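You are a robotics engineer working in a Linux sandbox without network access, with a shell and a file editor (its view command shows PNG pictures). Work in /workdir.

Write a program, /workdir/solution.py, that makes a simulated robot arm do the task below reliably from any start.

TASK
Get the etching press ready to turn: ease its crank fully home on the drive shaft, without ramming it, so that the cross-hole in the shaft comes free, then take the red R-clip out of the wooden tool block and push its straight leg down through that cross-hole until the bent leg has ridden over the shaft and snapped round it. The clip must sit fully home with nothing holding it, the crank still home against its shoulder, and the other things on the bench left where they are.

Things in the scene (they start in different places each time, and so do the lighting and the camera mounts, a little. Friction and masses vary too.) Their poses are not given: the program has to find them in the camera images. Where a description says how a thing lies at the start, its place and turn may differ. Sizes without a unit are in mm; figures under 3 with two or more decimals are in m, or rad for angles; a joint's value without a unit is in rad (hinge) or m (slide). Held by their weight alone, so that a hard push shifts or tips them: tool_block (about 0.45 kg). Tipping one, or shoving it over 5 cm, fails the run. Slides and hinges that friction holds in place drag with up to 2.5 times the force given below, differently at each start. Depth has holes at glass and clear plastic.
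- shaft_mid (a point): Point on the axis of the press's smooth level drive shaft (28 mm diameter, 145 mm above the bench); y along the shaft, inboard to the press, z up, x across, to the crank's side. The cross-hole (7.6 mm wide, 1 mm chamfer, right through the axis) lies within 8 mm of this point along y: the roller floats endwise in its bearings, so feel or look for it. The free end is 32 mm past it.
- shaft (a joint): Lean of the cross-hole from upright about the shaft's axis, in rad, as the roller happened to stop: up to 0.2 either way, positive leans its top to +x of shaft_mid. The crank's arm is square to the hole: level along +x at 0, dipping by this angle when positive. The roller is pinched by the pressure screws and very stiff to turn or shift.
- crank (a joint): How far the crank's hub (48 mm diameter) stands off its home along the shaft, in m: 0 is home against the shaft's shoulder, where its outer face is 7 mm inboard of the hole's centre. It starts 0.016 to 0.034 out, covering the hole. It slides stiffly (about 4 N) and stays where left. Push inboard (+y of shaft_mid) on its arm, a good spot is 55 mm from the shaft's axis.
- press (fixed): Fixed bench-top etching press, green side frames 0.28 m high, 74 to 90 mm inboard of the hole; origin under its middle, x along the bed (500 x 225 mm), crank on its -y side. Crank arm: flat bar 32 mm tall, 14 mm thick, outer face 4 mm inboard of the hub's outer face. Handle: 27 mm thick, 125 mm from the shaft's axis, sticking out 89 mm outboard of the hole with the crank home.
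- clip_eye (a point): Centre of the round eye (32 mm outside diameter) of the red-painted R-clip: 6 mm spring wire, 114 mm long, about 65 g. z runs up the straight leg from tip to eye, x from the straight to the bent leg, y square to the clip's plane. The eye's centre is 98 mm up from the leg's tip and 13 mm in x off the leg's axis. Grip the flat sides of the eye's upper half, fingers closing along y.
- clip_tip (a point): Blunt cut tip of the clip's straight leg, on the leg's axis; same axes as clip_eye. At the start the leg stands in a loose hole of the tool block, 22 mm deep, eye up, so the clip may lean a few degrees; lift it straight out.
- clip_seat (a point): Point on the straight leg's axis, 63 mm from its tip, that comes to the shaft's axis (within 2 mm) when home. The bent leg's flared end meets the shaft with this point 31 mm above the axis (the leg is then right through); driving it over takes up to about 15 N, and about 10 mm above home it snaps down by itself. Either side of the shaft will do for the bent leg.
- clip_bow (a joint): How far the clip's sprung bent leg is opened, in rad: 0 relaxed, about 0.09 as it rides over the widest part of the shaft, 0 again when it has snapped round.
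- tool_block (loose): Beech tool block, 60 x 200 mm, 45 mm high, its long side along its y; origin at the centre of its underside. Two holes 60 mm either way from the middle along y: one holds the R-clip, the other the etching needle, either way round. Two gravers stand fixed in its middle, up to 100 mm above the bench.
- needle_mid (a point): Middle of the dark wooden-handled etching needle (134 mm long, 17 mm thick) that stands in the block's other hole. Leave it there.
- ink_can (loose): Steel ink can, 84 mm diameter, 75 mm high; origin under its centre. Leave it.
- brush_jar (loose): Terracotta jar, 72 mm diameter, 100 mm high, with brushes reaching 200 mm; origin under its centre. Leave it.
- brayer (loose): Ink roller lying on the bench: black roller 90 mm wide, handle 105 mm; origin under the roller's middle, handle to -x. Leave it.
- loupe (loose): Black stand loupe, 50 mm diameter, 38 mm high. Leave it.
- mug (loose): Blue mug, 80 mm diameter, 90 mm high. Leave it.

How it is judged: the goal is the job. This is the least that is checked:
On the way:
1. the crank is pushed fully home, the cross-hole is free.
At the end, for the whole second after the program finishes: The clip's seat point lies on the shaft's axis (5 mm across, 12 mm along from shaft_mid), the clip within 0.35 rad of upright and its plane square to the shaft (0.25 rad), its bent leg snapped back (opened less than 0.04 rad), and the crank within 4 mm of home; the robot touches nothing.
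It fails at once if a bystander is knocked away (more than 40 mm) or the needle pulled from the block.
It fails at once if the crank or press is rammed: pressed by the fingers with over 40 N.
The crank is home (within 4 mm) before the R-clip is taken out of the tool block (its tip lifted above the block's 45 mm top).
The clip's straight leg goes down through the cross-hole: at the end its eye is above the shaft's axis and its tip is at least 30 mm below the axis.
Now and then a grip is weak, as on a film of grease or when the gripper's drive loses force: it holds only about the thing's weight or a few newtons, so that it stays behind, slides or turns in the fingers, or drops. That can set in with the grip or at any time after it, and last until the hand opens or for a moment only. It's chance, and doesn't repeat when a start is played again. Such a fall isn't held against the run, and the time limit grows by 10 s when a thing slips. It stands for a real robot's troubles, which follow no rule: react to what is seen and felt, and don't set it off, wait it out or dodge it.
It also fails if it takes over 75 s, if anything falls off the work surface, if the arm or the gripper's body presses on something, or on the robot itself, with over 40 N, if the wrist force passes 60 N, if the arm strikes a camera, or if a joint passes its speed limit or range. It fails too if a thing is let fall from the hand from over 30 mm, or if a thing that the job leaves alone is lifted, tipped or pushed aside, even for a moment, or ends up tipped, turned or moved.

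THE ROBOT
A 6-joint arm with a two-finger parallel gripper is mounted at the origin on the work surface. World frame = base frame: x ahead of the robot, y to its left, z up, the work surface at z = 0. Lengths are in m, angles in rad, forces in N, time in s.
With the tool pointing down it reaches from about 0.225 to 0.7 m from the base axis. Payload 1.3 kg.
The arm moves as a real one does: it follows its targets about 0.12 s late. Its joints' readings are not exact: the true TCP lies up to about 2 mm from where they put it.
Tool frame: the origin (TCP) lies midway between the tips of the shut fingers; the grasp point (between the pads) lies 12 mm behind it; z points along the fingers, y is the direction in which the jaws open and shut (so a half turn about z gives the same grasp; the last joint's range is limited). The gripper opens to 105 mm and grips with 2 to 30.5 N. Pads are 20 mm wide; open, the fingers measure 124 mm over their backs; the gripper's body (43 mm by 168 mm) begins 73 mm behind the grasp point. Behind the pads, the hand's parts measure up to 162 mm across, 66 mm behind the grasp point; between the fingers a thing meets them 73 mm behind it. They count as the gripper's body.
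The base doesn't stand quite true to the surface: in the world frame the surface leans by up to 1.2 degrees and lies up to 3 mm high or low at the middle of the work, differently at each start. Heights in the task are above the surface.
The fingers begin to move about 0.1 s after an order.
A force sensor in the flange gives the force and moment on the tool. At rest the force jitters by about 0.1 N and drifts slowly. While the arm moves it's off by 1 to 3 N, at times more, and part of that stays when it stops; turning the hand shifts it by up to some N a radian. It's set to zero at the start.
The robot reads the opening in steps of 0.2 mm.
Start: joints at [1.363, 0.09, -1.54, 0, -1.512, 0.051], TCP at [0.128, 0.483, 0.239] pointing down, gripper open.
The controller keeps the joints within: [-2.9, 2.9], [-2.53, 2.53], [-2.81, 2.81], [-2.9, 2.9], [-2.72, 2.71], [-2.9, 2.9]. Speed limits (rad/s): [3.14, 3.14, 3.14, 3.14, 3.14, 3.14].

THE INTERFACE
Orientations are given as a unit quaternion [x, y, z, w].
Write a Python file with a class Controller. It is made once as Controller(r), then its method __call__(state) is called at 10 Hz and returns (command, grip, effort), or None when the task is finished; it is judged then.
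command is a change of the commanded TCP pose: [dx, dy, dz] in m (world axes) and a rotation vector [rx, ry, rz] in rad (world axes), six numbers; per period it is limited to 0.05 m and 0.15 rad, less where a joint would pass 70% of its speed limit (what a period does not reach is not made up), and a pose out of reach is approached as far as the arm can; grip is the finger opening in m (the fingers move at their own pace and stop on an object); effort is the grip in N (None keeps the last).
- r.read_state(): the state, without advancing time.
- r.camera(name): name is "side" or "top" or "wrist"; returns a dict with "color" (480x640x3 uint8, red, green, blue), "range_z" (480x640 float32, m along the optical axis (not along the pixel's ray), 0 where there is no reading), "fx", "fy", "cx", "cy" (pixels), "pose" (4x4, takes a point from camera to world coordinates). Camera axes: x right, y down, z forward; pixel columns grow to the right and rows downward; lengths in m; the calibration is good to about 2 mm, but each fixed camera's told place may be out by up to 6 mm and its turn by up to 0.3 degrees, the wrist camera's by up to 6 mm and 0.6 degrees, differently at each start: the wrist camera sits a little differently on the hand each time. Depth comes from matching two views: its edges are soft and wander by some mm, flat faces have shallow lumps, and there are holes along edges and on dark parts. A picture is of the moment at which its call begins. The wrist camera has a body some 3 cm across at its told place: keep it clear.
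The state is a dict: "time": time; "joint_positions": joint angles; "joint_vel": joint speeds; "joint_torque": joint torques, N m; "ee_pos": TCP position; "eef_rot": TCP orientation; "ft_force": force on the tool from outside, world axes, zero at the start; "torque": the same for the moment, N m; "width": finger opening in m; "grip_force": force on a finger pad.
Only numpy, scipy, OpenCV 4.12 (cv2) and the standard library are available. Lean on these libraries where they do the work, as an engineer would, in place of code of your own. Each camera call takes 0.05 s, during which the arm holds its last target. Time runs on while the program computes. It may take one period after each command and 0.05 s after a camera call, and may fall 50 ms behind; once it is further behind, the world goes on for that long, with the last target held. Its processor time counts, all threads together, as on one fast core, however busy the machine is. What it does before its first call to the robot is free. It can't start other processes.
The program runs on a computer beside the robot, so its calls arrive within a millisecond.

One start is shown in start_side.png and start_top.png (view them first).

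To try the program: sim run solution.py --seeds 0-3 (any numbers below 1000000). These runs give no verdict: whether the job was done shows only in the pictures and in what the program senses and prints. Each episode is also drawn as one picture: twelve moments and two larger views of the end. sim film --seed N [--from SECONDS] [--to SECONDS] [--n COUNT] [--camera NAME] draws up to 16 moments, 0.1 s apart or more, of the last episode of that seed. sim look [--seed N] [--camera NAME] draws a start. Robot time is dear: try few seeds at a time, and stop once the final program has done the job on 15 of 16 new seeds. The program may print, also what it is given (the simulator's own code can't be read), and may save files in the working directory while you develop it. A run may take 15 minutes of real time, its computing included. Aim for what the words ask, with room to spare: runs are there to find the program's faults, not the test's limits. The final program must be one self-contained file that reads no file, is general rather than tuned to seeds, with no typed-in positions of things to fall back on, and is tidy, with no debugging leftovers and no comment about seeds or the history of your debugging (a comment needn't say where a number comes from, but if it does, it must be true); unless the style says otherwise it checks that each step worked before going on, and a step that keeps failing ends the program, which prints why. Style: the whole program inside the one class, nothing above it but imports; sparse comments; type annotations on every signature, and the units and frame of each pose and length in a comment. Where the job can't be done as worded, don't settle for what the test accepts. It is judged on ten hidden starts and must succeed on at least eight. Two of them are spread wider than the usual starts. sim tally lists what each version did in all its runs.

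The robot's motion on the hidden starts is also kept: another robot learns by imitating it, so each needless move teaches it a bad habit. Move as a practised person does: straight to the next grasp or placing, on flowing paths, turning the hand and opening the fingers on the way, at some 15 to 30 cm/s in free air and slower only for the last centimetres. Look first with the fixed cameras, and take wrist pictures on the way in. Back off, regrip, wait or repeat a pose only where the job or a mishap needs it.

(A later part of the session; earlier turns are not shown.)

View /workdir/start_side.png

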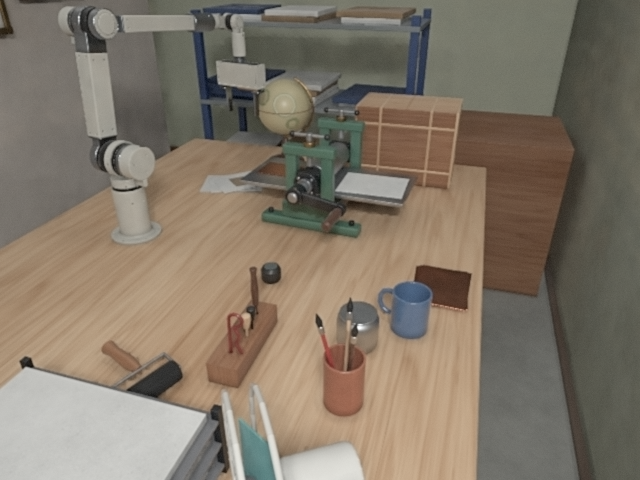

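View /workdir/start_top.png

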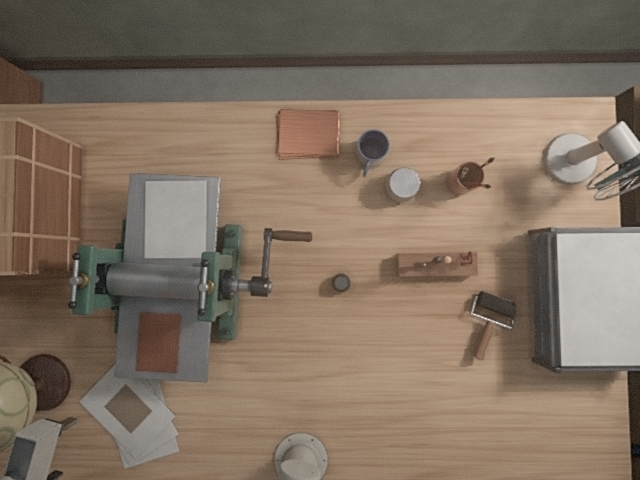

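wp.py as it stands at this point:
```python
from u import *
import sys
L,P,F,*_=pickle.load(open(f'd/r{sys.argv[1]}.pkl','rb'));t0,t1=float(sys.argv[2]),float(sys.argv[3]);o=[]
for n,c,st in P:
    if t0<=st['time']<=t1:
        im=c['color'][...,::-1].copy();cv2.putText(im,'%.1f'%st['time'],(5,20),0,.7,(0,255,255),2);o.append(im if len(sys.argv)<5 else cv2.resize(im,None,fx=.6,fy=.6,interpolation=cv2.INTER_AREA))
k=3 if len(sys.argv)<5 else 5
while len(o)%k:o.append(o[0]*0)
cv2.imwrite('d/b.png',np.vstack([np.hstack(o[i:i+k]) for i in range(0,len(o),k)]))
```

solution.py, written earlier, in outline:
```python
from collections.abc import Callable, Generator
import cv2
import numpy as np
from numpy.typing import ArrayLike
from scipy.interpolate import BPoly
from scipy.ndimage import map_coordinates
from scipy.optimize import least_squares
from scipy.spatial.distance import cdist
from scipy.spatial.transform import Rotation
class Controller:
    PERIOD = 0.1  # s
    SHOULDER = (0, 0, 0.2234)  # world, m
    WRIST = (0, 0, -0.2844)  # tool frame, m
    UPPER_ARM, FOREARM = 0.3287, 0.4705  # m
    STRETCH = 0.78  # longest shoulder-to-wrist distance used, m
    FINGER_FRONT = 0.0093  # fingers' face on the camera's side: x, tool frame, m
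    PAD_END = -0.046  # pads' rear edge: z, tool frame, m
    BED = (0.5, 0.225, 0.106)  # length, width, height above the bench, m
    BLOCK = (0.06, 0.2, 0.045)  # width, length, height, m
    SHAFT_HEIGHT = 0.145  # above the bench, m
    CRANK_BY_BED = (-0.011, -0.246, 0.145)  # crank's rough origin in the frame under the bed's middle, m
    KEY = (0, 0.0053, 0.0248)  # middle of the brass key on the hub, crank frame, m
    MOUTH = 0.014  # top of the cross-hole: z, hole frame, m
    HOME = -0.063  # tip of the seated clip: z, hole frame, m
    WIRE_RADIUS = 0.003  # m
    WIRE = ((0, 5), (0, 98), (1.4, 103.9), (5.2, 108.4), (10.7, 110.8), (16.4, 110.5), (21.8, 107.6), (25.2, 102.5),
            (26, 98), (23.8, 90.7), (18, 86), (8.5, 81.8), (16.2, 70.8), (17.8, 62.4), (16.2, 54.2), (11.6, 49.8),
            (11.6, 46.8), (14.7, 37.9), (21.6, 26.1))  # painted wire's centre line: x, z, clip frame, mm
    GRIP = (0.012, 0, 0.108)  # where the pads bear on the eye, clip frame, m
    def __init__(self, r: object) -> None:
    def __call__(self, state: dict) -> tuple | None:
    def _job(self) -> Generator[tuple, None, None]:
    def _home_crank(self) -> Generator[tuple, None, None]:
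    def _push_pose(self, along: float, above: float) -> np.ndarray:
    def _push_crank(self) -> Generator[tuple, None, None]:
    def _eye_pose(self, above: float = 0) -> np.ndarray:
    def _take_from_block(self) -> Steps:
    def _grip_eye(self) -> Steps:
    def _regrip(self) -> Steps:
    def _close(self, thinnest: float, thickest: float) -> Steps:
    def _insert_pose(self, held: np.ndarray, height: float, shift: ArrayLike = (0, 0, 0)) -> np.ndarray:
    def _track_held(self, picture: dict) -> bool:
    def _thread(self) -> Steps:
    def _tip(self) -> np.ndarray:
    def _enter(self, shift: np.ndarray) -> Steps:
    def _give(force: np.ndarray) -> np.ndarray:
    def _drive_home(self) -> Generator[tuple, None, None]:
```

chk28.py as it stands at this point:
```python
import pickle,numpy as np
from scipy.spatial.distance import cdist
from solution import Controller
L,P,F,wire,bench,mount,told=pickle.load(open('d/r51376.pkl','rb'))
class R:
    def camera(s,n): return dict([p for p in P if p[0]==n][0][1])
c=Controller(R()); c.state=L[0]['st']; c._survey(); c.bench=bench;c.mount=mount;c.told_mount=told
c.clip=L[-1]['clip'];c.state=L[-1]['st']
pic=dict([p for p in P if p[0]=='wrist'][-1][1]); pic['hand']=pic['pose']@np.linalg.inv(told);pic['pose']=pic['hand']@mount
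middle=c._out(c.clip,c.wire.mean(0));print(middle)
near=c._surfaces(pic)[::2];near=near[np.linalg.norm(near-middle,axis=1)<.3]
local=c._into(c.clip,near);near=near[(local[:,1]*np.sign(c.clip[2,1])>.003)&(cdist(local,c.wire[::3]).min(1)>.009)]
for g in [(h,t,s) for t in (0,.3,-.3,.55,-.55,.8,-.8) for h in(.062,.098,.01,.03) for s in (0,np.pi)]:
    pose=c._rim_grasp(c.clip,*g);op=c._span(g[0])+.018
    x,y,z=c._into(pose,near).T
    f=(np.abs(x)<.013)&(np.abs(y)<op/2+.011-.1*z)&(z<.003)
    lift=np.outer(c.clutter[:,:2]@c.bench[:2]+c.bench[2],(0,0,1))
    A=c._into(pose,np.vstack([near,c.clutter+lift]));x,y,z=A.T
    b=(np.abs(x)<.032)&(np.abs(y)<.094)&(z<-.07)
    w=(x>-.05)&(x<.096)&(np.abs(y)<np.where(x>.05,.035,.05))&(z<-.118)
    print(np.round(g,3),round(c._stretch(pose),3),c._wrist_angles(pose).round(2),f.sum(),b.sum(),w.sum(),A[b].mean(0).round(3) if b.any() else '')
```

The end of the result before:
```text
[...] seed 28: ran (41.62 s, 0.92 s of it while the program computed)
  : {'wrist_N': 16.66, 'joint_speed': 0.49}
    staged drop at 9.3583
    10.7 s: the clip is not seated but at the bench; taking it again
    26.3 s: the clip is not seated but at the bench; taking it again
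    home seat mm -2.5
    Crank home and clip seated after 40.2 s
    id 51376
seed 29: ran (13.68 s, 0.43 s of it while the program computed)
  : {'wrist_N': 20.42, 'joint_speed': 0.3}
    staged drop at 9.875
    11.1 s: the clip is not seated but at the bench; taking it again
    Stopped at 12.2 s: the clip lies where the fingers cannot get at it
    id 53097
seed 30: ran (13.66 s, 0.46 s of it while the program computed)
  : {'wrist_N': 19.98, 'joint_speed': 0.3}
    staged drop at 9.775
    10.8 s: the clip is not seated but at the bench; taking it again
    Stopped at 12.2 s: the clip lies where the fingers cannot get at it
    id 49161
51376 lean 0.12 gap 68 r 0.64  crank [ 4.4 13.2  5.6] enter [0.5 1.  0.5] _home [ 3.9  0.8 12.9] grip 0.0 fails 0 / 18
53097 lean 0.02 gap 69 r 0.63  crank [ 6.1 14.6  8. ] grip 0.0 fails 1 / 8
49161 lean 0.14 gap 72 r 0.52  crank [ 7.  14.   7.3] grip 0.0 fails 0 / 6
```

```bash
cd /workdir && python3 wp.py 53097 10 14; cp d/b.png d/b1.png; python3 wp.py 49161 10 14; python3 -c "
import cv2,numpy as np
a=cv2.imread('d/b1.png');b=cv2.imread('d/b.png');w=max(a.shape[1],b.shape[1])
f=lambda i:np.pad(i,((0,0),(0,w-i.shape[1]),(0,0)))
cv2.imwrite('d/b.png',np.vstack([f(a),f(b)]))"; for i in 53097 49161; do sed "s/r51376/r$i/" chk28.py | sed 's/for t in (0,.3/for t in (.65,0,.3/; s/,.01,.03)/,.01)/' > c2.py; python3 c2.py; done
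```

View /workdir/d/b.png

```text
[ 7.22593859e-01  1.16456523e-01 -1.84075046e-05]
[0.062 0.65  0.   ] 0.878 [-0.3   2.18  2.66] 0 614 359 [-0.01   0.07  -0.131]
[0.062 0.65  3.142] 0.878 [-0.3   2.18 -0.48] 0 614 387 [ 0.01  -0.07  -0.131]
[0.098 0.65  0.   ] 0.91 [-0.29  2.18  2.69] 197 1209 459 [-0.006  0.059 -0.129]
[0.098 0.65  3.142] 0.91 [-0.29  2.18 -0.46] 197 1209 560 [ 0.006 -0.059 -0.129]
[0.01 0.65 0.  ] 0.834 [-0.32  2.17  2.62] 0 191 336 [ 0.001  0.028 -0.137]
[0.01  0.65  3.142] 0.834 [-0.32  2.17 -0.52] 0 191 315 [-0.001 -0.028 -0.137]
[0.062 0.    0.   ] 0.732 [-0.02  1.31  2.67] 111 1431 377 [ 0.005  0.032 -0.207]
[0.062 0.    3.142] 0.732 [-0.02  1.31 -0.47] 111 1431 289 [-0.005 -0.032 -0.207]
[0.098 0.    0.   ] 0.762 [-0.02  1.4   2.7 ] 55 610 314 [ 0.011  0.042 -0.172]
[0.098 0.    3.142] 0.762 [-0.02  1.4  -0.44] 55 610 221 [-0.011 -0.042 -0.172]
[0.01 0.   0.  ] 0.69 [-0.02  1.23  2.63] 23 818 337 [-0.004  0.041 -0.17 ]
[0.01  0.    3.142] 0.69 [-0.02  1.23 -0.51] 23 818 467 [ 0.004 -0.041 -0.17 ]
[0.062 0.3   0.   ] 0.798 [-0.15  1.86  2.69] 12 302 305 [ 0.007  0.014 -0.129]
[0.062 0.3   3.142] 0.798 [-0.15  1.86 -0.45] 12 302 273 [-0.007 -0.014 -0.129]
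[0.098 0.3   0.   ] 0.829 [-0.14  1.91  2.71] 37 422 213 [-0.01   0.073 -0.111]
[0.098 0.3   3.142] 0.829 [-0.14  1.91 -0.43] 37 422 289 [ 0.01  -0.073 -0.111]
[0.01 0.3  0.  ] 0.755 [-0.15  1.63  2.69] 51 1290 457 [ 0.006  0.027 -0.202]
[0.01  0.3   3.142] 0.755 [-0.15  1.63 -0.46] 51 1290 381 [-0.006 -0.027 -0.202]
[ 0.062 -0.3    0.   ] 0.666 [0.16 0.92 2.53] 44 970 496 [-0.003  0.029 -0.174]
[ 0.062 -0.3    3.142] 0.666 [ 0.16  0.92 -0.61] 44 970 447 [ 0.003 -0.029 -0.174]
[ 0.098 -0.3    0.   ] 0.695 [0.15 0.96 2.58] 140 1457 448 [-0.002  0.034 -0.205]
[ 0.098 -0.3    3.142] 0.695 [ 0.15  0.96 -0.56] 140 1457 302 [ 0.002 -0.034 -0.205]
[ 0.01 -0.3   0.  ] 0.626 [0.19 0.87 2.46] 45 465 232 [-0.01   0.054 -0.161]
[ 0.01  -0.3    3.142] 0.626 [ 0.19  0.87 -0.68] 45 465 372 [ 0.01  -0.054 -0.161]
[0.062 0.55  0.   ] 0.857 [-0.26  2.1   2.67] 0 391 249 [-0.012  0.074 -0.122]
[0.062 0.55  3.142] 0.857 [-0.26  2.1  -0.47] 0 391 274 [ 0.012 -0.074 -0.122]
[0.098 0.55  0.   ] 0.888 [-0.24  2.11  2.7 ] 112 922 473 [-0.007  0.063 -0.122]
[0.098 0.55  3.142] 0.888 [-0.24  2.11 -0.44] 112 922 525 [ 0.007 -0.063 -0.122]
[0.01 0.55 0.  ] 0.813 [-0.28  2.1   2.63] 41 328 347 [ 0.015 -0.013 -0.153]
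[0.01  0.55  3.142] 0.813 [-0.28  2.1  -0.51] 41 328 301 [-0.015  0.013 -0.153]
[ 0.062 -0.55   0.   ] 0.608 [0.47 0.63 2.23] 88 574 330 [-0.009  0.048 -0.175]
[ 0.062 -0.55   3.142] 0.608 [ 0.47  0.63 -0.91] 88 574 479 [ 0.009 -0.048 -0.175]
[ 0.098 -0.55   0.   ] 0.637 [0.43 0.65 2.31] 113 969 508 [-0.003  0.03  -0.178]
[ 0.098 -0.55   3.142] 0.637 [ 0.43  0.65 -0.83] 113 969 544 [ 0.003 -0.03  -0.178]
[ 0.01 -0.55  0.  ] 0.571 [0.54 0.62 2.12] 0 77 134 [-0.024  0.034 -0.153]
[ 0.01  -0.55   3.142] 0.571 [ 0.54  0.62 -1.03] 0 77 185 [ 0.024 -0.034 -0.153]
[0.062 0.8   0.   ] 0.909 [-0.37  2.28  2.64] 52 1179 474 [-0.008  0.062 -0.148]
[0.062 0.8   3.142] 0.909 [-0.37  2.28 -0.51] 52 1179 513 [ 0.008 -0.062 -0.148]
[0.098 0.8   0.   ] 0.941 [-0.36  2.29  2.66] 333 1346 542 [ 0.002  0.057 -0.139]
[0.098 0.8   3.142] 0.941 [-0.36  2.29 -0.48] 333 1346 571 [-0.002 -0.057 -0.139]
[0.01 0.8  0.  ] 0.864 [-0.4   2.27  2.6 ] 0 319 283 [-0.016  0.072 -0.148]
[0.01  0.8   3.142] 0.864 [-0.4   2.27 -0.54] 0 319 190 [ 0.016 -0.072 -0.148]
[ 0.062 -0.8    0.   ] 0.561 [1.1  0.48 1.6 ] 0 70 165 [-0.024  0.027 -0.174]
[ 0.062 -0.8    3.142] 0.561 [ 1.1   0.48 -1.54] 0 70 266 [ 0.024 -0.027 -0.174]
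[ 0.098 -0.8    0.   ] 0.588 [1.04 0.47 1.7 ] 99 348 346 [-0.017  0.037 -0.191]
[ 0.098 -0.8    3.142] 0.588 [ 1.04  0.47 -1.44] 99 348 493 [ 0.017 -0.037 -0.191]
[ 0.01 -0.8   0.  ] 0.526 [1.17 0.51 1.48] 0 3 2 [-0.014  0.048 -0.09 ]
[ 0.01  -0.8    3.142] 0.526 [ 1.17  0.51 -1.67] 0 3 78 [ 0.014 -0.048 -0.09 ]
[0.64756308 0.06569976 0.00113302]
[0.062 0.65  0.   ] 0.779 [-0.35  1.94  2.57] 0 587 299 [-0.011  0.069 -0.132]
[0.062 0.65  3.142] 0.779 [-0.35  1.94 -0.57] 0 587 906 [ 0.011 -0.069 -0.132]
[0.098 0.65  0.   ] 0.812 [-0.38  2.12  2.51] 127 1096 716 [-0.006  0.056 -0.129]
[0.098 0.65  3.142] 0.812 [-0.38  2.12 -0.63] 127 1096 948 [ 0.006 -0.056 -0.129]
[0.01 0.65 0.  ] 0.73 [-0.35  1.78  2.6 ] 0 192 163 [-0.013  0.072 -0.122]
[0.01  0.65  3.142] 0.73 [-0.35  1.78 -0.54] 0 192 412 [ 0.013 -0.072 -0.122]
[0.062 0.    0.   ] 0.646 [-0.01  1.14  2.47] 45 401 248 [ 0.008  0.041 -0.16 ]
[0.062 0.    3.142] 0.646 [-0.01  1.14 -0.67] 45 401 220 [-0.008 -0.041 -0.16 ]
[0.098 0.    0.   ] 0.677 [-0.01  1.19  2.5 ] 18 208 190 [ 0.001  0.084 -0.133]
[0.098 0.    3.142] 0.677 [-0.01  1.19 -0.64] 18 208 50 [-0.001 -0.084 -0.133]
[0.01 0.   0.  ] 0.601 [-0.01  1.08  2.43] 29 688 277 [ 0.001  0.014 -0.15 ]
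[0.01  0.    3.142] 0.601 [-0.01  1.08 -0.71] 29 688 269 [-0.001 -0.014 -0.15 ]
[0.062 0.3   0.   ] 0.705 [-0.18  1.48  2.57] 0 126 161 [-0.007  0.078 -0.101]
[0.062 0.3   3.142] 0.705 [-0.18  1.48 -0.57] 0 126 178 [ 0.007 -0.078 -0.101]
[0.098 0.3   0.   ] 0.737 [-0.18  1.55  2.58] 17 326 125 [-0.014  0.075 -0.11 ]
[0.098 0.3   3.142] 0.737 [-0.18  1.55 -0.56] 17 326 425 [ 0.014 -0.075 -0.11 ]
[0.01 0.3  0.  ] 0.658 [-0.19  1.39  2.56] 67 553 234 [ 0.008  0.015 -0.161]
[0.01  0.3   3.142] 0.658 [-0.19  1.39 -0.58] 67 553 222 [-0.008 -0.015 -0.161]
[ 0.062 -0.3    0.   ] 0.589 [0.26 0.85 2.23] 94 538 283 [ 0.005  0.005 -0.144]
[ 0.062 -0.3    3.142] 0.589 [ 0.26  0.85 -0.91] 94 538 277 [-0.005 -0.005 -0.144]
[ 0.098 -0.3    0.   ] 0.619 [0.24 0.87 2.28] 53 328 263 [ 0.008  0.041 -0.147]
[ 0.098 -0.3    3.142] 0.619 [ 0.24  0.87 -0.86] 53 328 234 [-0.008 -0.041 -0.147]
[ 0.01 -0.3   0.  ] 0.546 [0.29 0.82 2.16] 0 605 195 [-0.006  0.028 -0.152]
[ 0.01  -0.3    3.142] 0.546 [ 0.29  0.82 -0.99] 0 605 282 [ 0.006 -0.028 -0.152]
[0.062 0.55  0.   ] 0.759 [-0.3   1.8   2.59] 0 363 139 [-0.015  0.074 -0.125]
[0.062 0.55  3.142] 0.759 [-0.3   1.8  -0.55] 0 363 636 [ 0.015 -0.074 -0.125]
[0.098 0.55  0.   ] 0.792 [-0.3   1.94  2.56] 59 802 441 [-0.007  0.063 -0.121]
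[0.098 0.55  3.142] 0.792 [-0.3   1.94 -0.58] 59 802 876 [ 0.007 -0.063 -0.121]
[0.01 0.55 0.  ] 0.71 [-0.31  1.67  2.6 ] 0 195 199 [ 0.004  0.035 -0.122]
[0.01  0.55  3.142] 0.71 [-0.31  1.67 -0.54] 0 195 257 [-0.004 -0.035 -0.122]
[ 0.062 -0.55   0.   ] 0.542 [0.66 0.67 1.84] 4 682 279 [-0.003  0.022 -0.163]
[ 0.062 -0.55   3.142] 0.542 [ 0.66  0.67 -1.31] 4 682 329 [ 0.003 -0.022 -0.163]
[ 0.098 -0.55   0.   ] 0.57 [0.62 0.68 1.91] 139 662 303 [ 0.006  0.014 -0.158]
[ 0.098 -0.55   3.142] 0.57 [ 0.62  0.68 -1.23] 139 662 301 [-0.006 -0.014 -0.158]
[ 0.01 -0.55  0.  ] 0.502 [0.7  0.68 1.73] 0 186 113 [-0.018  0.039 -0.155]
[ 0.01  -0.55   3.142] 0.502 [ 0.7   0.68 -1.41] 0 186 149 [ 0.018 -0.039 -0.155]
[0.062 0.8   0.   ] 0.808 [-0.48  2.21  2.47] 71 1164 822 [-0.008  0.057 -0.149]
[0.062 0.8   3.142] 0.808 [-0.48  2.21 -0.67] 71 1164 1104 [ 0.008 -0.057 -0.149]
[0.098 0.8   0.   ] 0.841 [-0.46  2.22  2.49] 330 1714 1033 [-0.004  0.047 -0.146]
[0.098 0.8   3.142] 0.841 [-0.46  2.22 -0.65] 330 1714 1053 [ 0.004 -0.047 -0.146]
[0.01 0.8  0.  ] 0.759 [-0.43  1.96  2.58] 0 504 299 [-0.015  0.071 -0.148]
[0.01  0.8   3.142] 0.759 [-0.43  1.96 -0.56] 0 504 1005 [ 0.015 -0.071 -0.148]
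[ 0.062 -0.8    0.   ] 0.507 [1.19 0.66 1.29] 0 211 85 [-0.019  0.035 -0.171]
[ 0.062 -0.8    3.142] 0.507 [ 1.19  0.66 -1.85] 0 211 133 [ 0.019 -0.035 -0.171]
[ 0.098 -0.8    0.   ] 0.532 [1.17 0.63 1.36] 34 644 250 [-0.012  0.029 -0.178]
[ 0.098 -0.8    3.142] 0.532 [ 1.17  0.63 -1.78] 34 644 331 [ 0.012 -0.029 -0.178]
[ 0.01 -0.8   0.  ] 0.47 [1.2  0.7  1.21] 0 26 22 [ 0.009 -0.023 -0.183]
[ 0.01  -0.8    3.142] 0.47 [ 1.2   0.7  -1.94] 0 26 28 [-0.009  0.023 -0.183]
```

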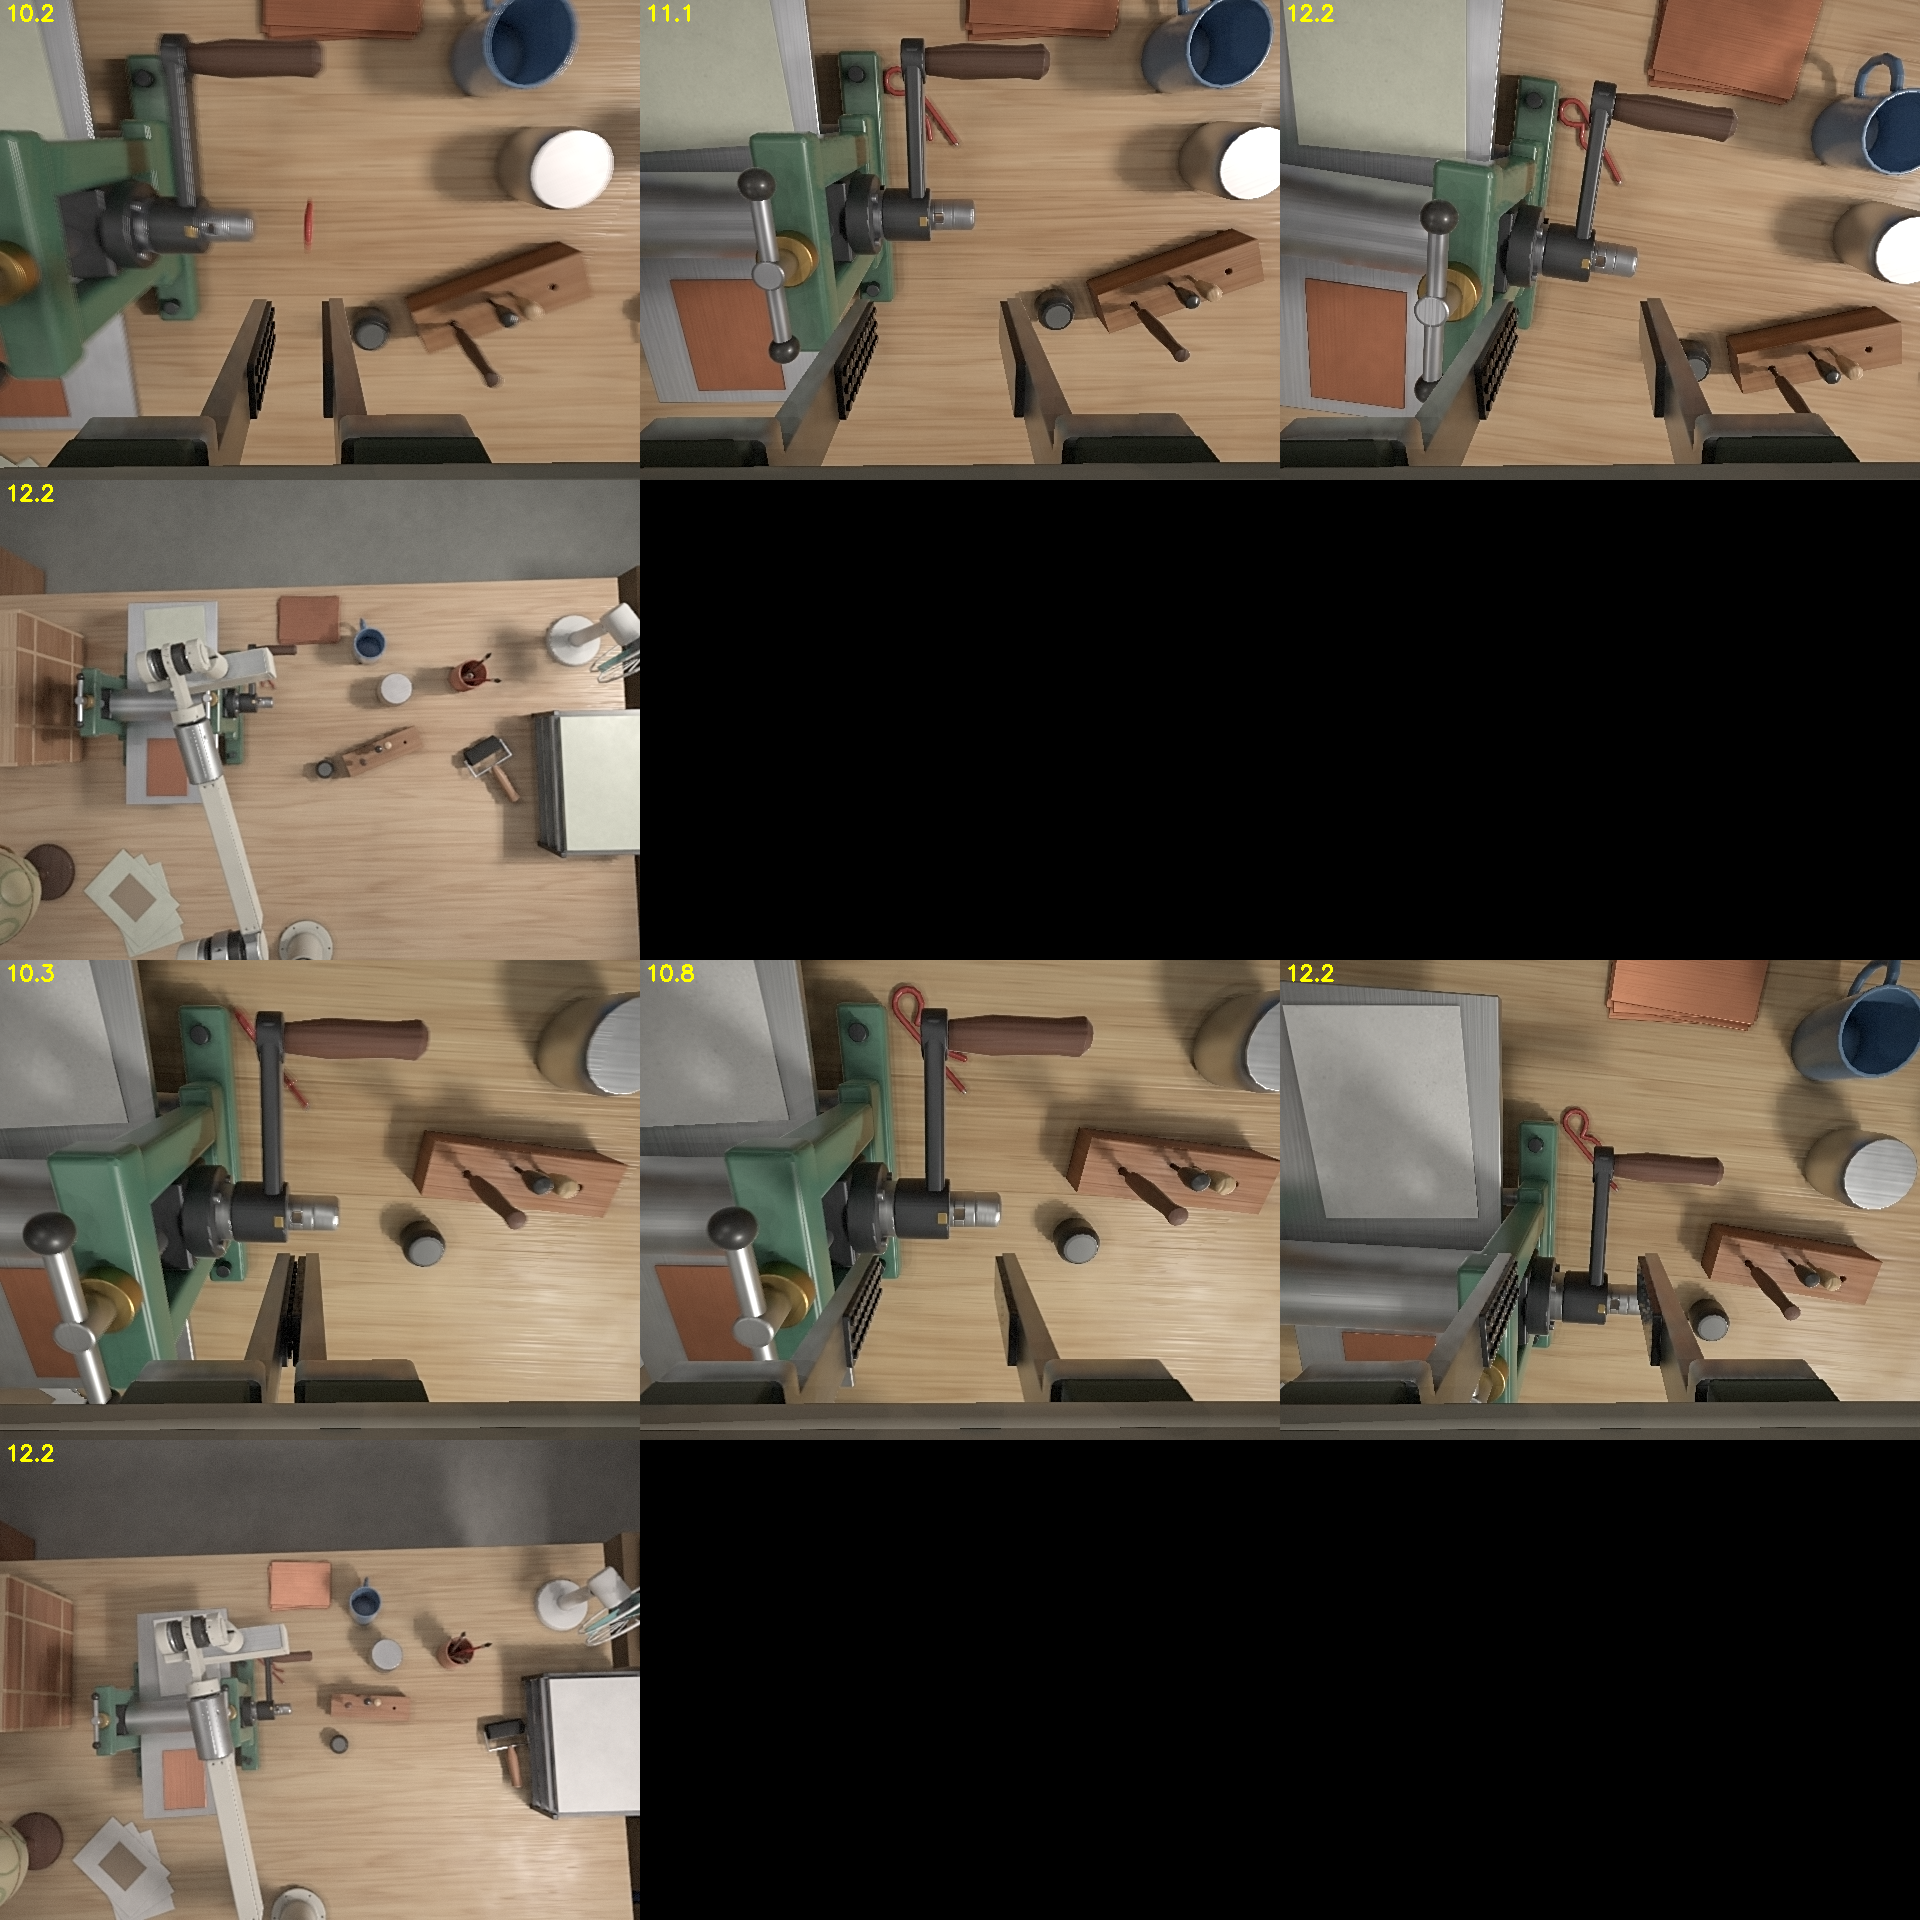

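```bash
cd /workdir && cat > c3.py <<'E'
import pickle,numpy as np,sys
from scipy.spatial.distance import cdist
from solution import Controller
for i in sys.argv[1:]:
    L,P,F,wire,bench,mount,told=pickle.load(open(f'd/r{i}.pkl','rb'))
    class R:
        def camera(s,n): return dict([p for p in P if p[0]==n][0][1])
    c=Controller(R()); c.state=L[0]['st']; c._survey(); c.bench=bench;c.mount=mount;c.told_mount=told
    c.clip=L[-1]['clip'];c.state=L[-1]['st']
    pic=dict([p for p in P if p[0]=='wrist'][-1][1]); pic['hand']=pic['pose']@np.linalg.inv(told);pic['pose']=pic['hand']@mount
    middle=c._out(c.clip,c.wire.mean(0));print(i,c._into(L[-1]['hole'],c._out(c.clip,[(0,0,0),(0,0,.1)])).round(3),L[-1]['hole'][:2,3].round(2))
    near=c._surfaces(pic)[::2];near=near[np.linalg.norm(near-middle,axis=1)<.3]
    local=c._into(c.clip,near);near=near[(local[:,1]*np.sign(c.clip[2,1])>.003)&(cdist(local,c.wire[::3]).min(1)>.009)]
    for t in (-.3,-.55,-.8,-.95):
      for a in (-.9,-.6,-.3,0,.3,.6,.9):
        for s in (0,np.pi):
            pose=c._rim_grasp(c.clip@c._turned((0,0,.01),(0,a,0)),.01,t,s)
            if c._fits(pose,.03,near): print('  ',t,a,round(s),c._wrist_angles(pose).round(2),round(c._stretch(pose),2),[c._fits(pose@c._pose((0,0,-d)),.03,near) for d in(.04,.08,.13)])
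E
python3 c3.py 53097 49161 49905 51327; grep -l xx d/*.txt; python3 - <<'E'
import pickle,glob
for f in glob.glob('/workdir/d/r*.pkl'):
    L=pickle.load(open(f,'rb'))[0]
    if any('take_from_bench' in l['ph'] for l in L): print(f,round(L[-1]['st']['time'],1),sorted({round(l['op'],3) for l in L if 'take_from_bench' in l['ph']}))
E
```

```text
53097 [[ 0.053 -0.019 -0.14 ]
 [ 0.133  0.041 -0.139]] [0.62 0.09]
   -0.8 0.3 0 [1.04 0.8  1.35] 0.57 [np.True_, np.True_, np.True_]
   -0.8 0.6 0 [0.91 1.07 1.25] 0.63 [np.True_, np.True_, np.True_]
   -0.8 0.6 3 [ 0.91  1.07 -1.9 ] 0.63 [np.True_, np.True_, np.True_]
   -0.95 0 0 [1.57 0.57 1.07] 0.51 [np.True_, np.True_, np.True_]
   -0.95 0.3 0 [1.27 0.85 1.11] 0.56 [np.True_, np.True_, np.True_]
   -0.95 0.6 0 [1.07 1.13 1.1 ] 0.63 [np.True_, np.True_, np.True_]
   -0.95 0.6 3 [ 1.07  1.13 -2.04] 0.63 [np.True_, np.True_, np.True_]
49161 [[ 0.09  -0.006 -0.13 ]
 [ 0.163  0.062 -0.12 ]] [0.52 0.03]
49905 [[ 0.     0.    -0.065]
 [-0.     0.     0.035]] [0.59 0.1 ]
   -0.55 -0.3 0 [1.7  2.3  0.75] 0.74 [np.False_, False, False]
   -0.55 0 0 [1.73 2.21 0.96] 0.7 [np.False_, np.False_, np.False_]
   -0.55 0 3 [ 1.73  2.21 -2.18] 0.7 [np.False_, np.False_, np.False_]
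51327 [[ 0.04   0.026 -0.137]
 [ 0.13  -0.014 -0.122]] [0.6  0.08]
   -0.95 -0.9 0 [1.95 0.44 0.82] 0.43 [np.True_, np.True_, np.True_]
/workdir/d/r49161.pkl 12.2 [0.05]
/workdir/d/r53676.pkl 39.5 [0.0, 0.03, 0.034, 0.036, 0.044, 0.05]
/workdir/d/r49905.pkl 36.5 [0.0, 0.018, 0.03, 0.044, 0.05]
/workdir/d/r49307.pkl 34.1 [0.0, 0.018, 0.03, 0.044, 0.05]
/workdir/d/r55020.pkl 25.7 [0.0, 0.044, 0.05]
/workdir/d/r51327.pkl 12.2 [0.05]
/workdir/d/r51523.pkl 25.4 [0.0, 0.044, 0.05]
/workdir/d/r49068.pkl 26.5 [0.0, 0.044, 0.05]
/workdir/d/r54511.pkl 35.2 [0.0, 0.033, 0.036, 0.044, 0.05]
/workdir/d/r51551.pkl 27.9 [0.0, 0.044, 0.05]
/workdir/d/r49889.pkl 46.4 [0.0, 0.034, 0.036, 0.044, 0.05]
/workdir/d/r55026.pkl 35.7 [0.0, 0.033, 0.036, 0.044, 0.05]
/workdir/d/r51376.pkl 40.2 [0.0, 0.034, 0.036, 0.044, 0.05]
/workdir/d/r53097.pkl 12.2 [0.05]
```

```bash
cd /workdir && md5sum solution.py && sim run solution.py --seeds 100-107
```

```text
e671e587713e5b86acbc0647d72b157c  solution.py
seed 100: ran (16.28 s, 0.23 s of it while the program computed)
  peaks (forces smoothed over 0.04 s; joint_speed as a share of its limit): {'wrist_N': 18.82, 'joint_speed': 0.32}
  printed:
    Crank home and clip seated after 14.9 s
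seed 101: ran (17.31 s, 0.26 s of it while the program computed)
  peaks (forces smoothed over 0.04 s; joint_speed as a share of its limit): {'wrist_N': 19.49, 'joint_speed': 0.32}
  printed:
    Crank home and clip seated after 16.0 s
seed 102: ran (16.55 s, 0.2 s of it while the program computed)
  peaks (forces smoothed over 0.04 s; joint_speed as a share of its limit): {'wrist_N': 19.09, 'joint_speed': 0.37}
  printed:
    Crank home and clip seated after 15.2 s
seed 103: ran (16.47 s, 0.22 s of it while the program computed)
  peaks (forces smoothed over 0.04 s; joint_speed as a share of its limit): {'wrist_N': 17.45, 'joint_speed': 0.31}
  printed:
    Crank home and clip seated after 15.1 s
seed 104: ran (16.97 s, 0.22 s of it while the program computed)
  peaks (forces smoothed over 0.04 s; joint_speed as a share of its limit): {'wrist_N': 20.83, 'joint_speed': 0.28}
  printed:
    Crank home and clip seated after 15.6 s
seed 105: ran (15.57 s, 0.23 s of it while the program computed)
  peaks (forces smoothed over 0.04 s; joint_speed as a share of its limit): {'wrist_N': 18.05, 'joint_speed': 0.31}
  printed:
    Crank home and clip seated after 14.2 s
seed 106: ran (16.19 s, 0.24 s of it while the program computed)
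  peaks (forces smoothed over 0.04 s; joint_speed as a share of its limit): {'wrist_N': 17.79, 'joint_speed': 0.45}
  printed:
    Crank home and clip seated after 14.8 s
seed 107: ran (15.76 s, 0.21 s of it while the program computed)
  peaks (forces smoothed over 0.04 s; joint_speed as a share of its limit): {'wrist_N': 16.52, 'joint_speed': 0.32}
  printed:
    Crank home and clip seated after 14.4 s
seed 100 drawn, picture: /workdir/pics/film_66_100.png
seed 101 drawn, picture: /workdir/pics/film_66_101.png
seed 102 drawn, picture: /workdir/pics/film_66_102.png
seed 103 drawn, picture: /workdir/pics/film_66_103.png
seed 104 drawn, picture: /workdir/pics/film_66_104.png
seed 105 drawn, picture: /workdir/pics/film_66_105.png
seed 106 drawn, picture: /workdir/pics/film_66_106.png
seed 107 drawn, picture: /workdir/pics/film_66_107.png
8 run
```

```bash
cd /workdir && sim run solution.py --seeds 108-115 | grep -v -E "drawn|printed" | sed 's/peaks (.*limit)//'; python3 -c "
import cv2;print(cv2.imread('pics/film_66_100.png').shape)"
```

View /workdir/pics/film_66_101.png

```text
seed 108: ran (16.09 s, 0.24 s of it while the program computed)
  : {'wrist_N': 17.36, 'joint_speed': 0.47}
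    Crank home and clip seated after 14.7 s
seed 109: ran (15.37 s, 0.23 s of it while the program computed)
  : {'wrist_N': 18.94, 'joint_speed': 0.47}
    Crank home and clip seated after 14.0 s
seed 110: ran (16.62 s, 0.27 s of it while the program computed)
  : {'wrist_N': 19.81, 'joint_speed': 0.29}
    Crank home and clip seated after 15.3 s
seed 111: ran (17.5 s, 0.25 s of it while the program computed)
  : {'wrist_N': 18.52, 'joint_speed': 0.29}
    Crank home and clip seated after 16.1 s
seed 112: ran (15.75 s, 0.2 s of it while the program computed)
  : {'wrist_N': 17.35, 'joint_speed': 0.49}
    Crank home and clip seated after 14.4 s
seed 113: ran (15.35 s, 0.2 s of it while the program computed)
  : {'wrist_N': 16.66, 'joint_speed': 0.32}
    Crank home and clip seated after 14.0 s
seed 114: ran (15.77 s, 0.22 s of it while the program computed)
  : {'wrist_N': 16.53, 'joint_speed': 0.3}
    Crank home and clip seated after 14.4 s
seed 115: ran (15.67 s, 0.23 s of it while the program computed)
  : {'wrist_N': 16.0, 'joint_speed': 0.31}
    Crank home and clip seated after 14.3 s
8 run
(1125, 1200, 3)
```

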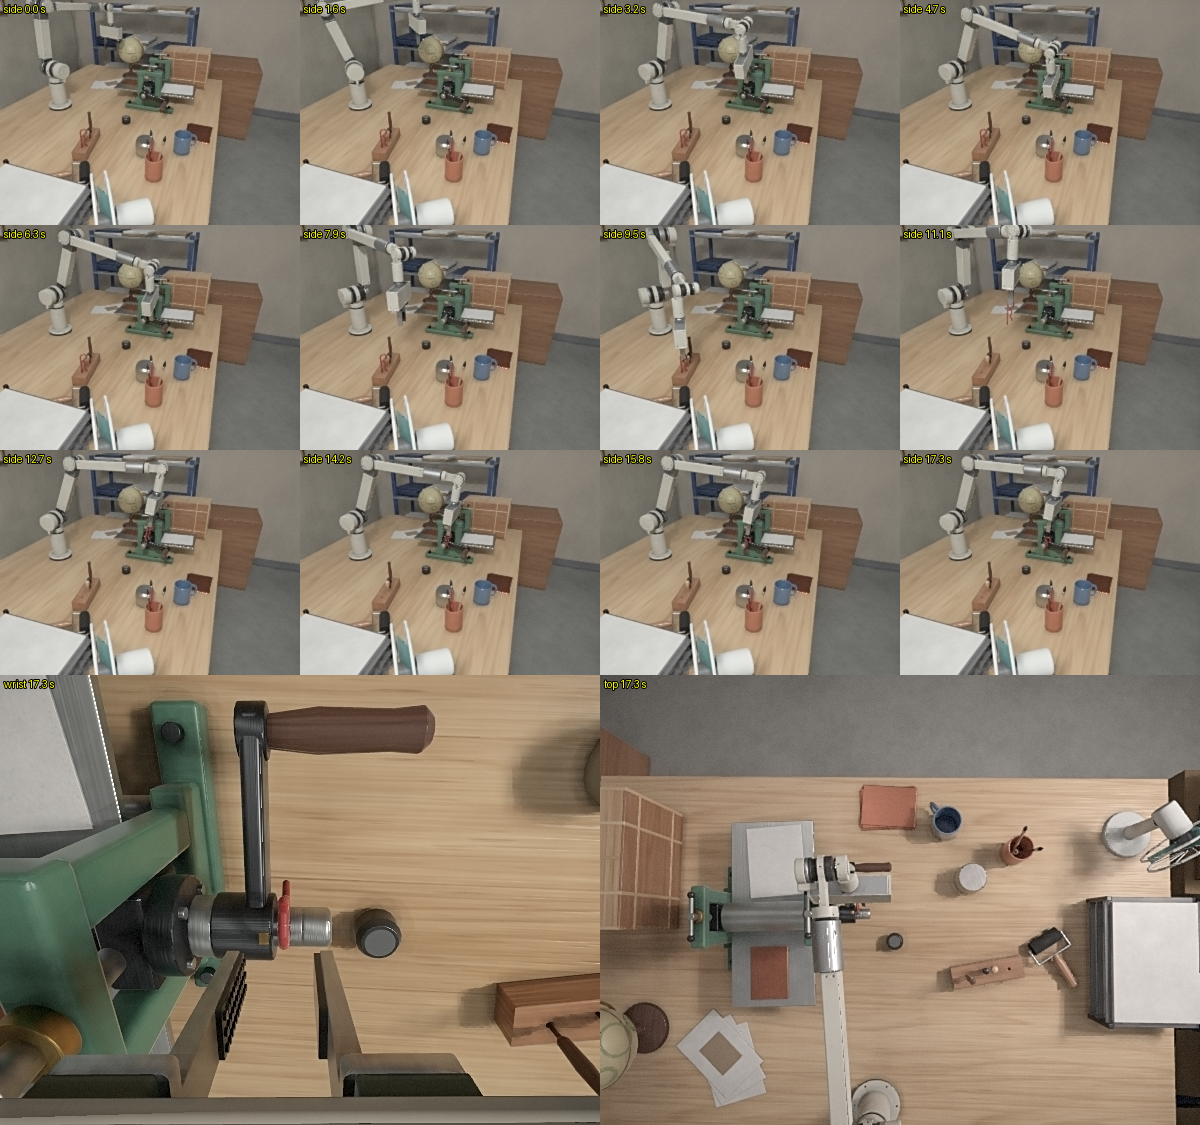

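```bash
cd /workdir && python3 - <<'E'
import cv2,glob,numpy as np
A=[];B=[]
for s in range(100,116):
    im=cv2.imread(sorted(glob.glob(f'pics/film_*_{s}.png'))[-1])
    w=im[675+130:675+370,130:430].copy();cv2.putText(w,str(s),(5,20),0,.7,(0,255,255),2);A.append(w)
    a=im[0:225,0:300];b=im[450:675,900:1200]
    d=np.abs(cv2.GaussianBlur(a,(0,0),.8).astype(int)-cv2.GaussianBlur(b,(0,0),.8)).max(2)
    o=b.copy();o[d>28]=(255,0,255);B.append(cv2.resize(o,None,fx=1.5,fy=1.5))
g=lambda X:np.vstack([np.hstack(X[i:i+4]) for i in range(0,16,4)])
cv2.imwrite('d/a.png',g(A));cv2.imwrite('d/b.png',g(B))
E
sim tally | tail -30; md5sum solution.py
```

View /workdir/d/a.png

View /workdir/d/b.png

```text
versions 1-8: 30 runs
version 9, dev.py: 4 runs, on seeds 13-16; peak wrist force 21 N, highest fall 0 mm, largest shift of a thing to be left alone 1 mm
version 10, dev.py: 2 runs, on seeds 13-14; peak wrist force 28 N, highest fall 109 mm, largest shift of a thing to be left alone 1 mm
version 11, dev.py: 2 runs, on seeds 17-18; peak wrist force 21 N, highest fall 0 mm, largest shift of a thing to be left alone 1 mm
version 12, dev.py: 2 runs, on seeds 13-14; peak wrist force 22 N, highest fall 0 mm, largest shift of a thing to be left alone 1 mm
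version 13, dev.py: 3 runs, on seeds 13-15; peak wrist force 22 N, highest fall 127 mm, largest shift of a thing to be left alone 10 mm
version 14, dev.py: 2 runs, on seeds 14-15; peak wrist force 27 N, highest fall 124 mm, largest shift of a thing to be left alone 11 mm
version 15, dev.py: 3 runs, on seeds 19-21; peak wrist force 25 N, highest fall 178 mm, largest shift of a thing to be left alone 0 mm
version 16, dev.py: 4 runs, on seeds 22-25; peak wrist force 23 N, highest fall 0 mm, largest shift of a thing to be left alone 1 mm
version 17, dev.py: 1 runs, on seeds 26; peak wrist force 17 N, highest fall 0 mm, largest shift of a thing to be left alone 2 mm
version 18, dev.py: 2 runs, on seeds 27-28; peak wrist force 17 N, highest fall 50 mm, largest shift of a thing to be left alone 0 mm
version 19, dev.py: 3 runs, on seeds 28-30; peak wrist force 20 N, highest fall 163 mm, largest shift of a thing to be left alone 1 mm
version 20, solution.py as it stands: 16 runs, on seeds 100-115; peak wrist force 21 N, highest fall 0 mm, largest shift of a thing to be left alone 1 mm
e671e587713e5b86acbc0647d72b157c  solution.py
```

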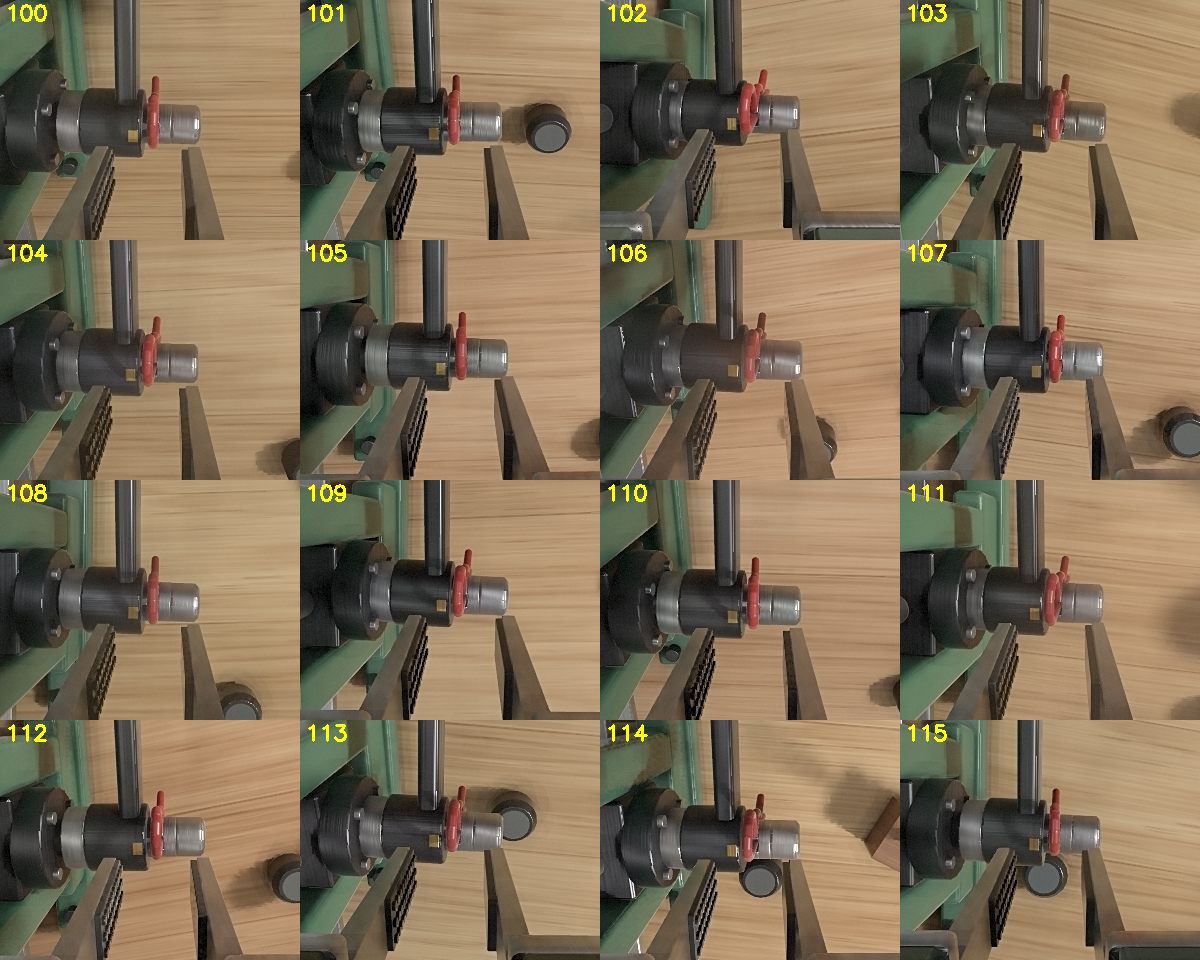

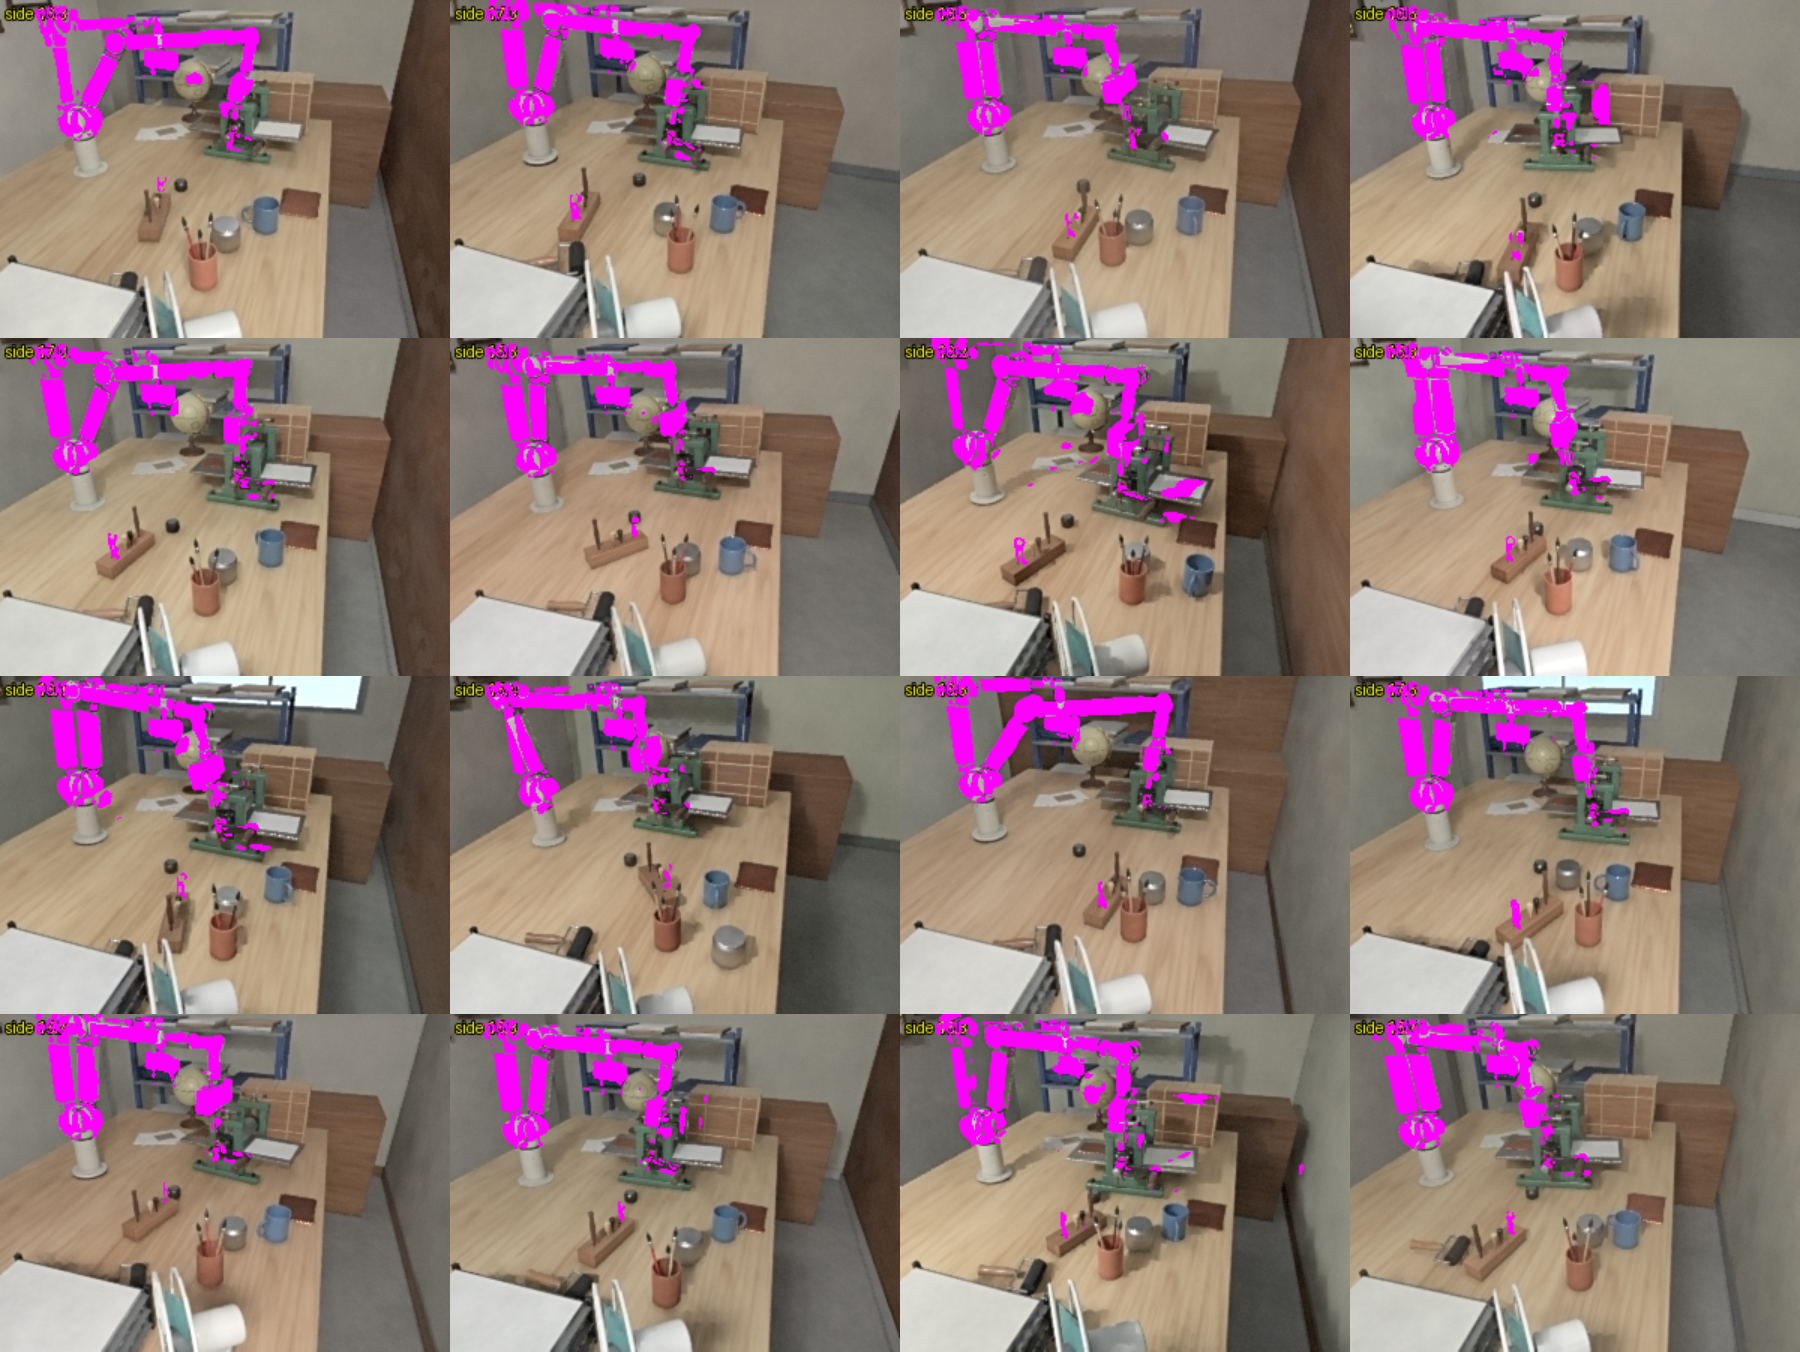

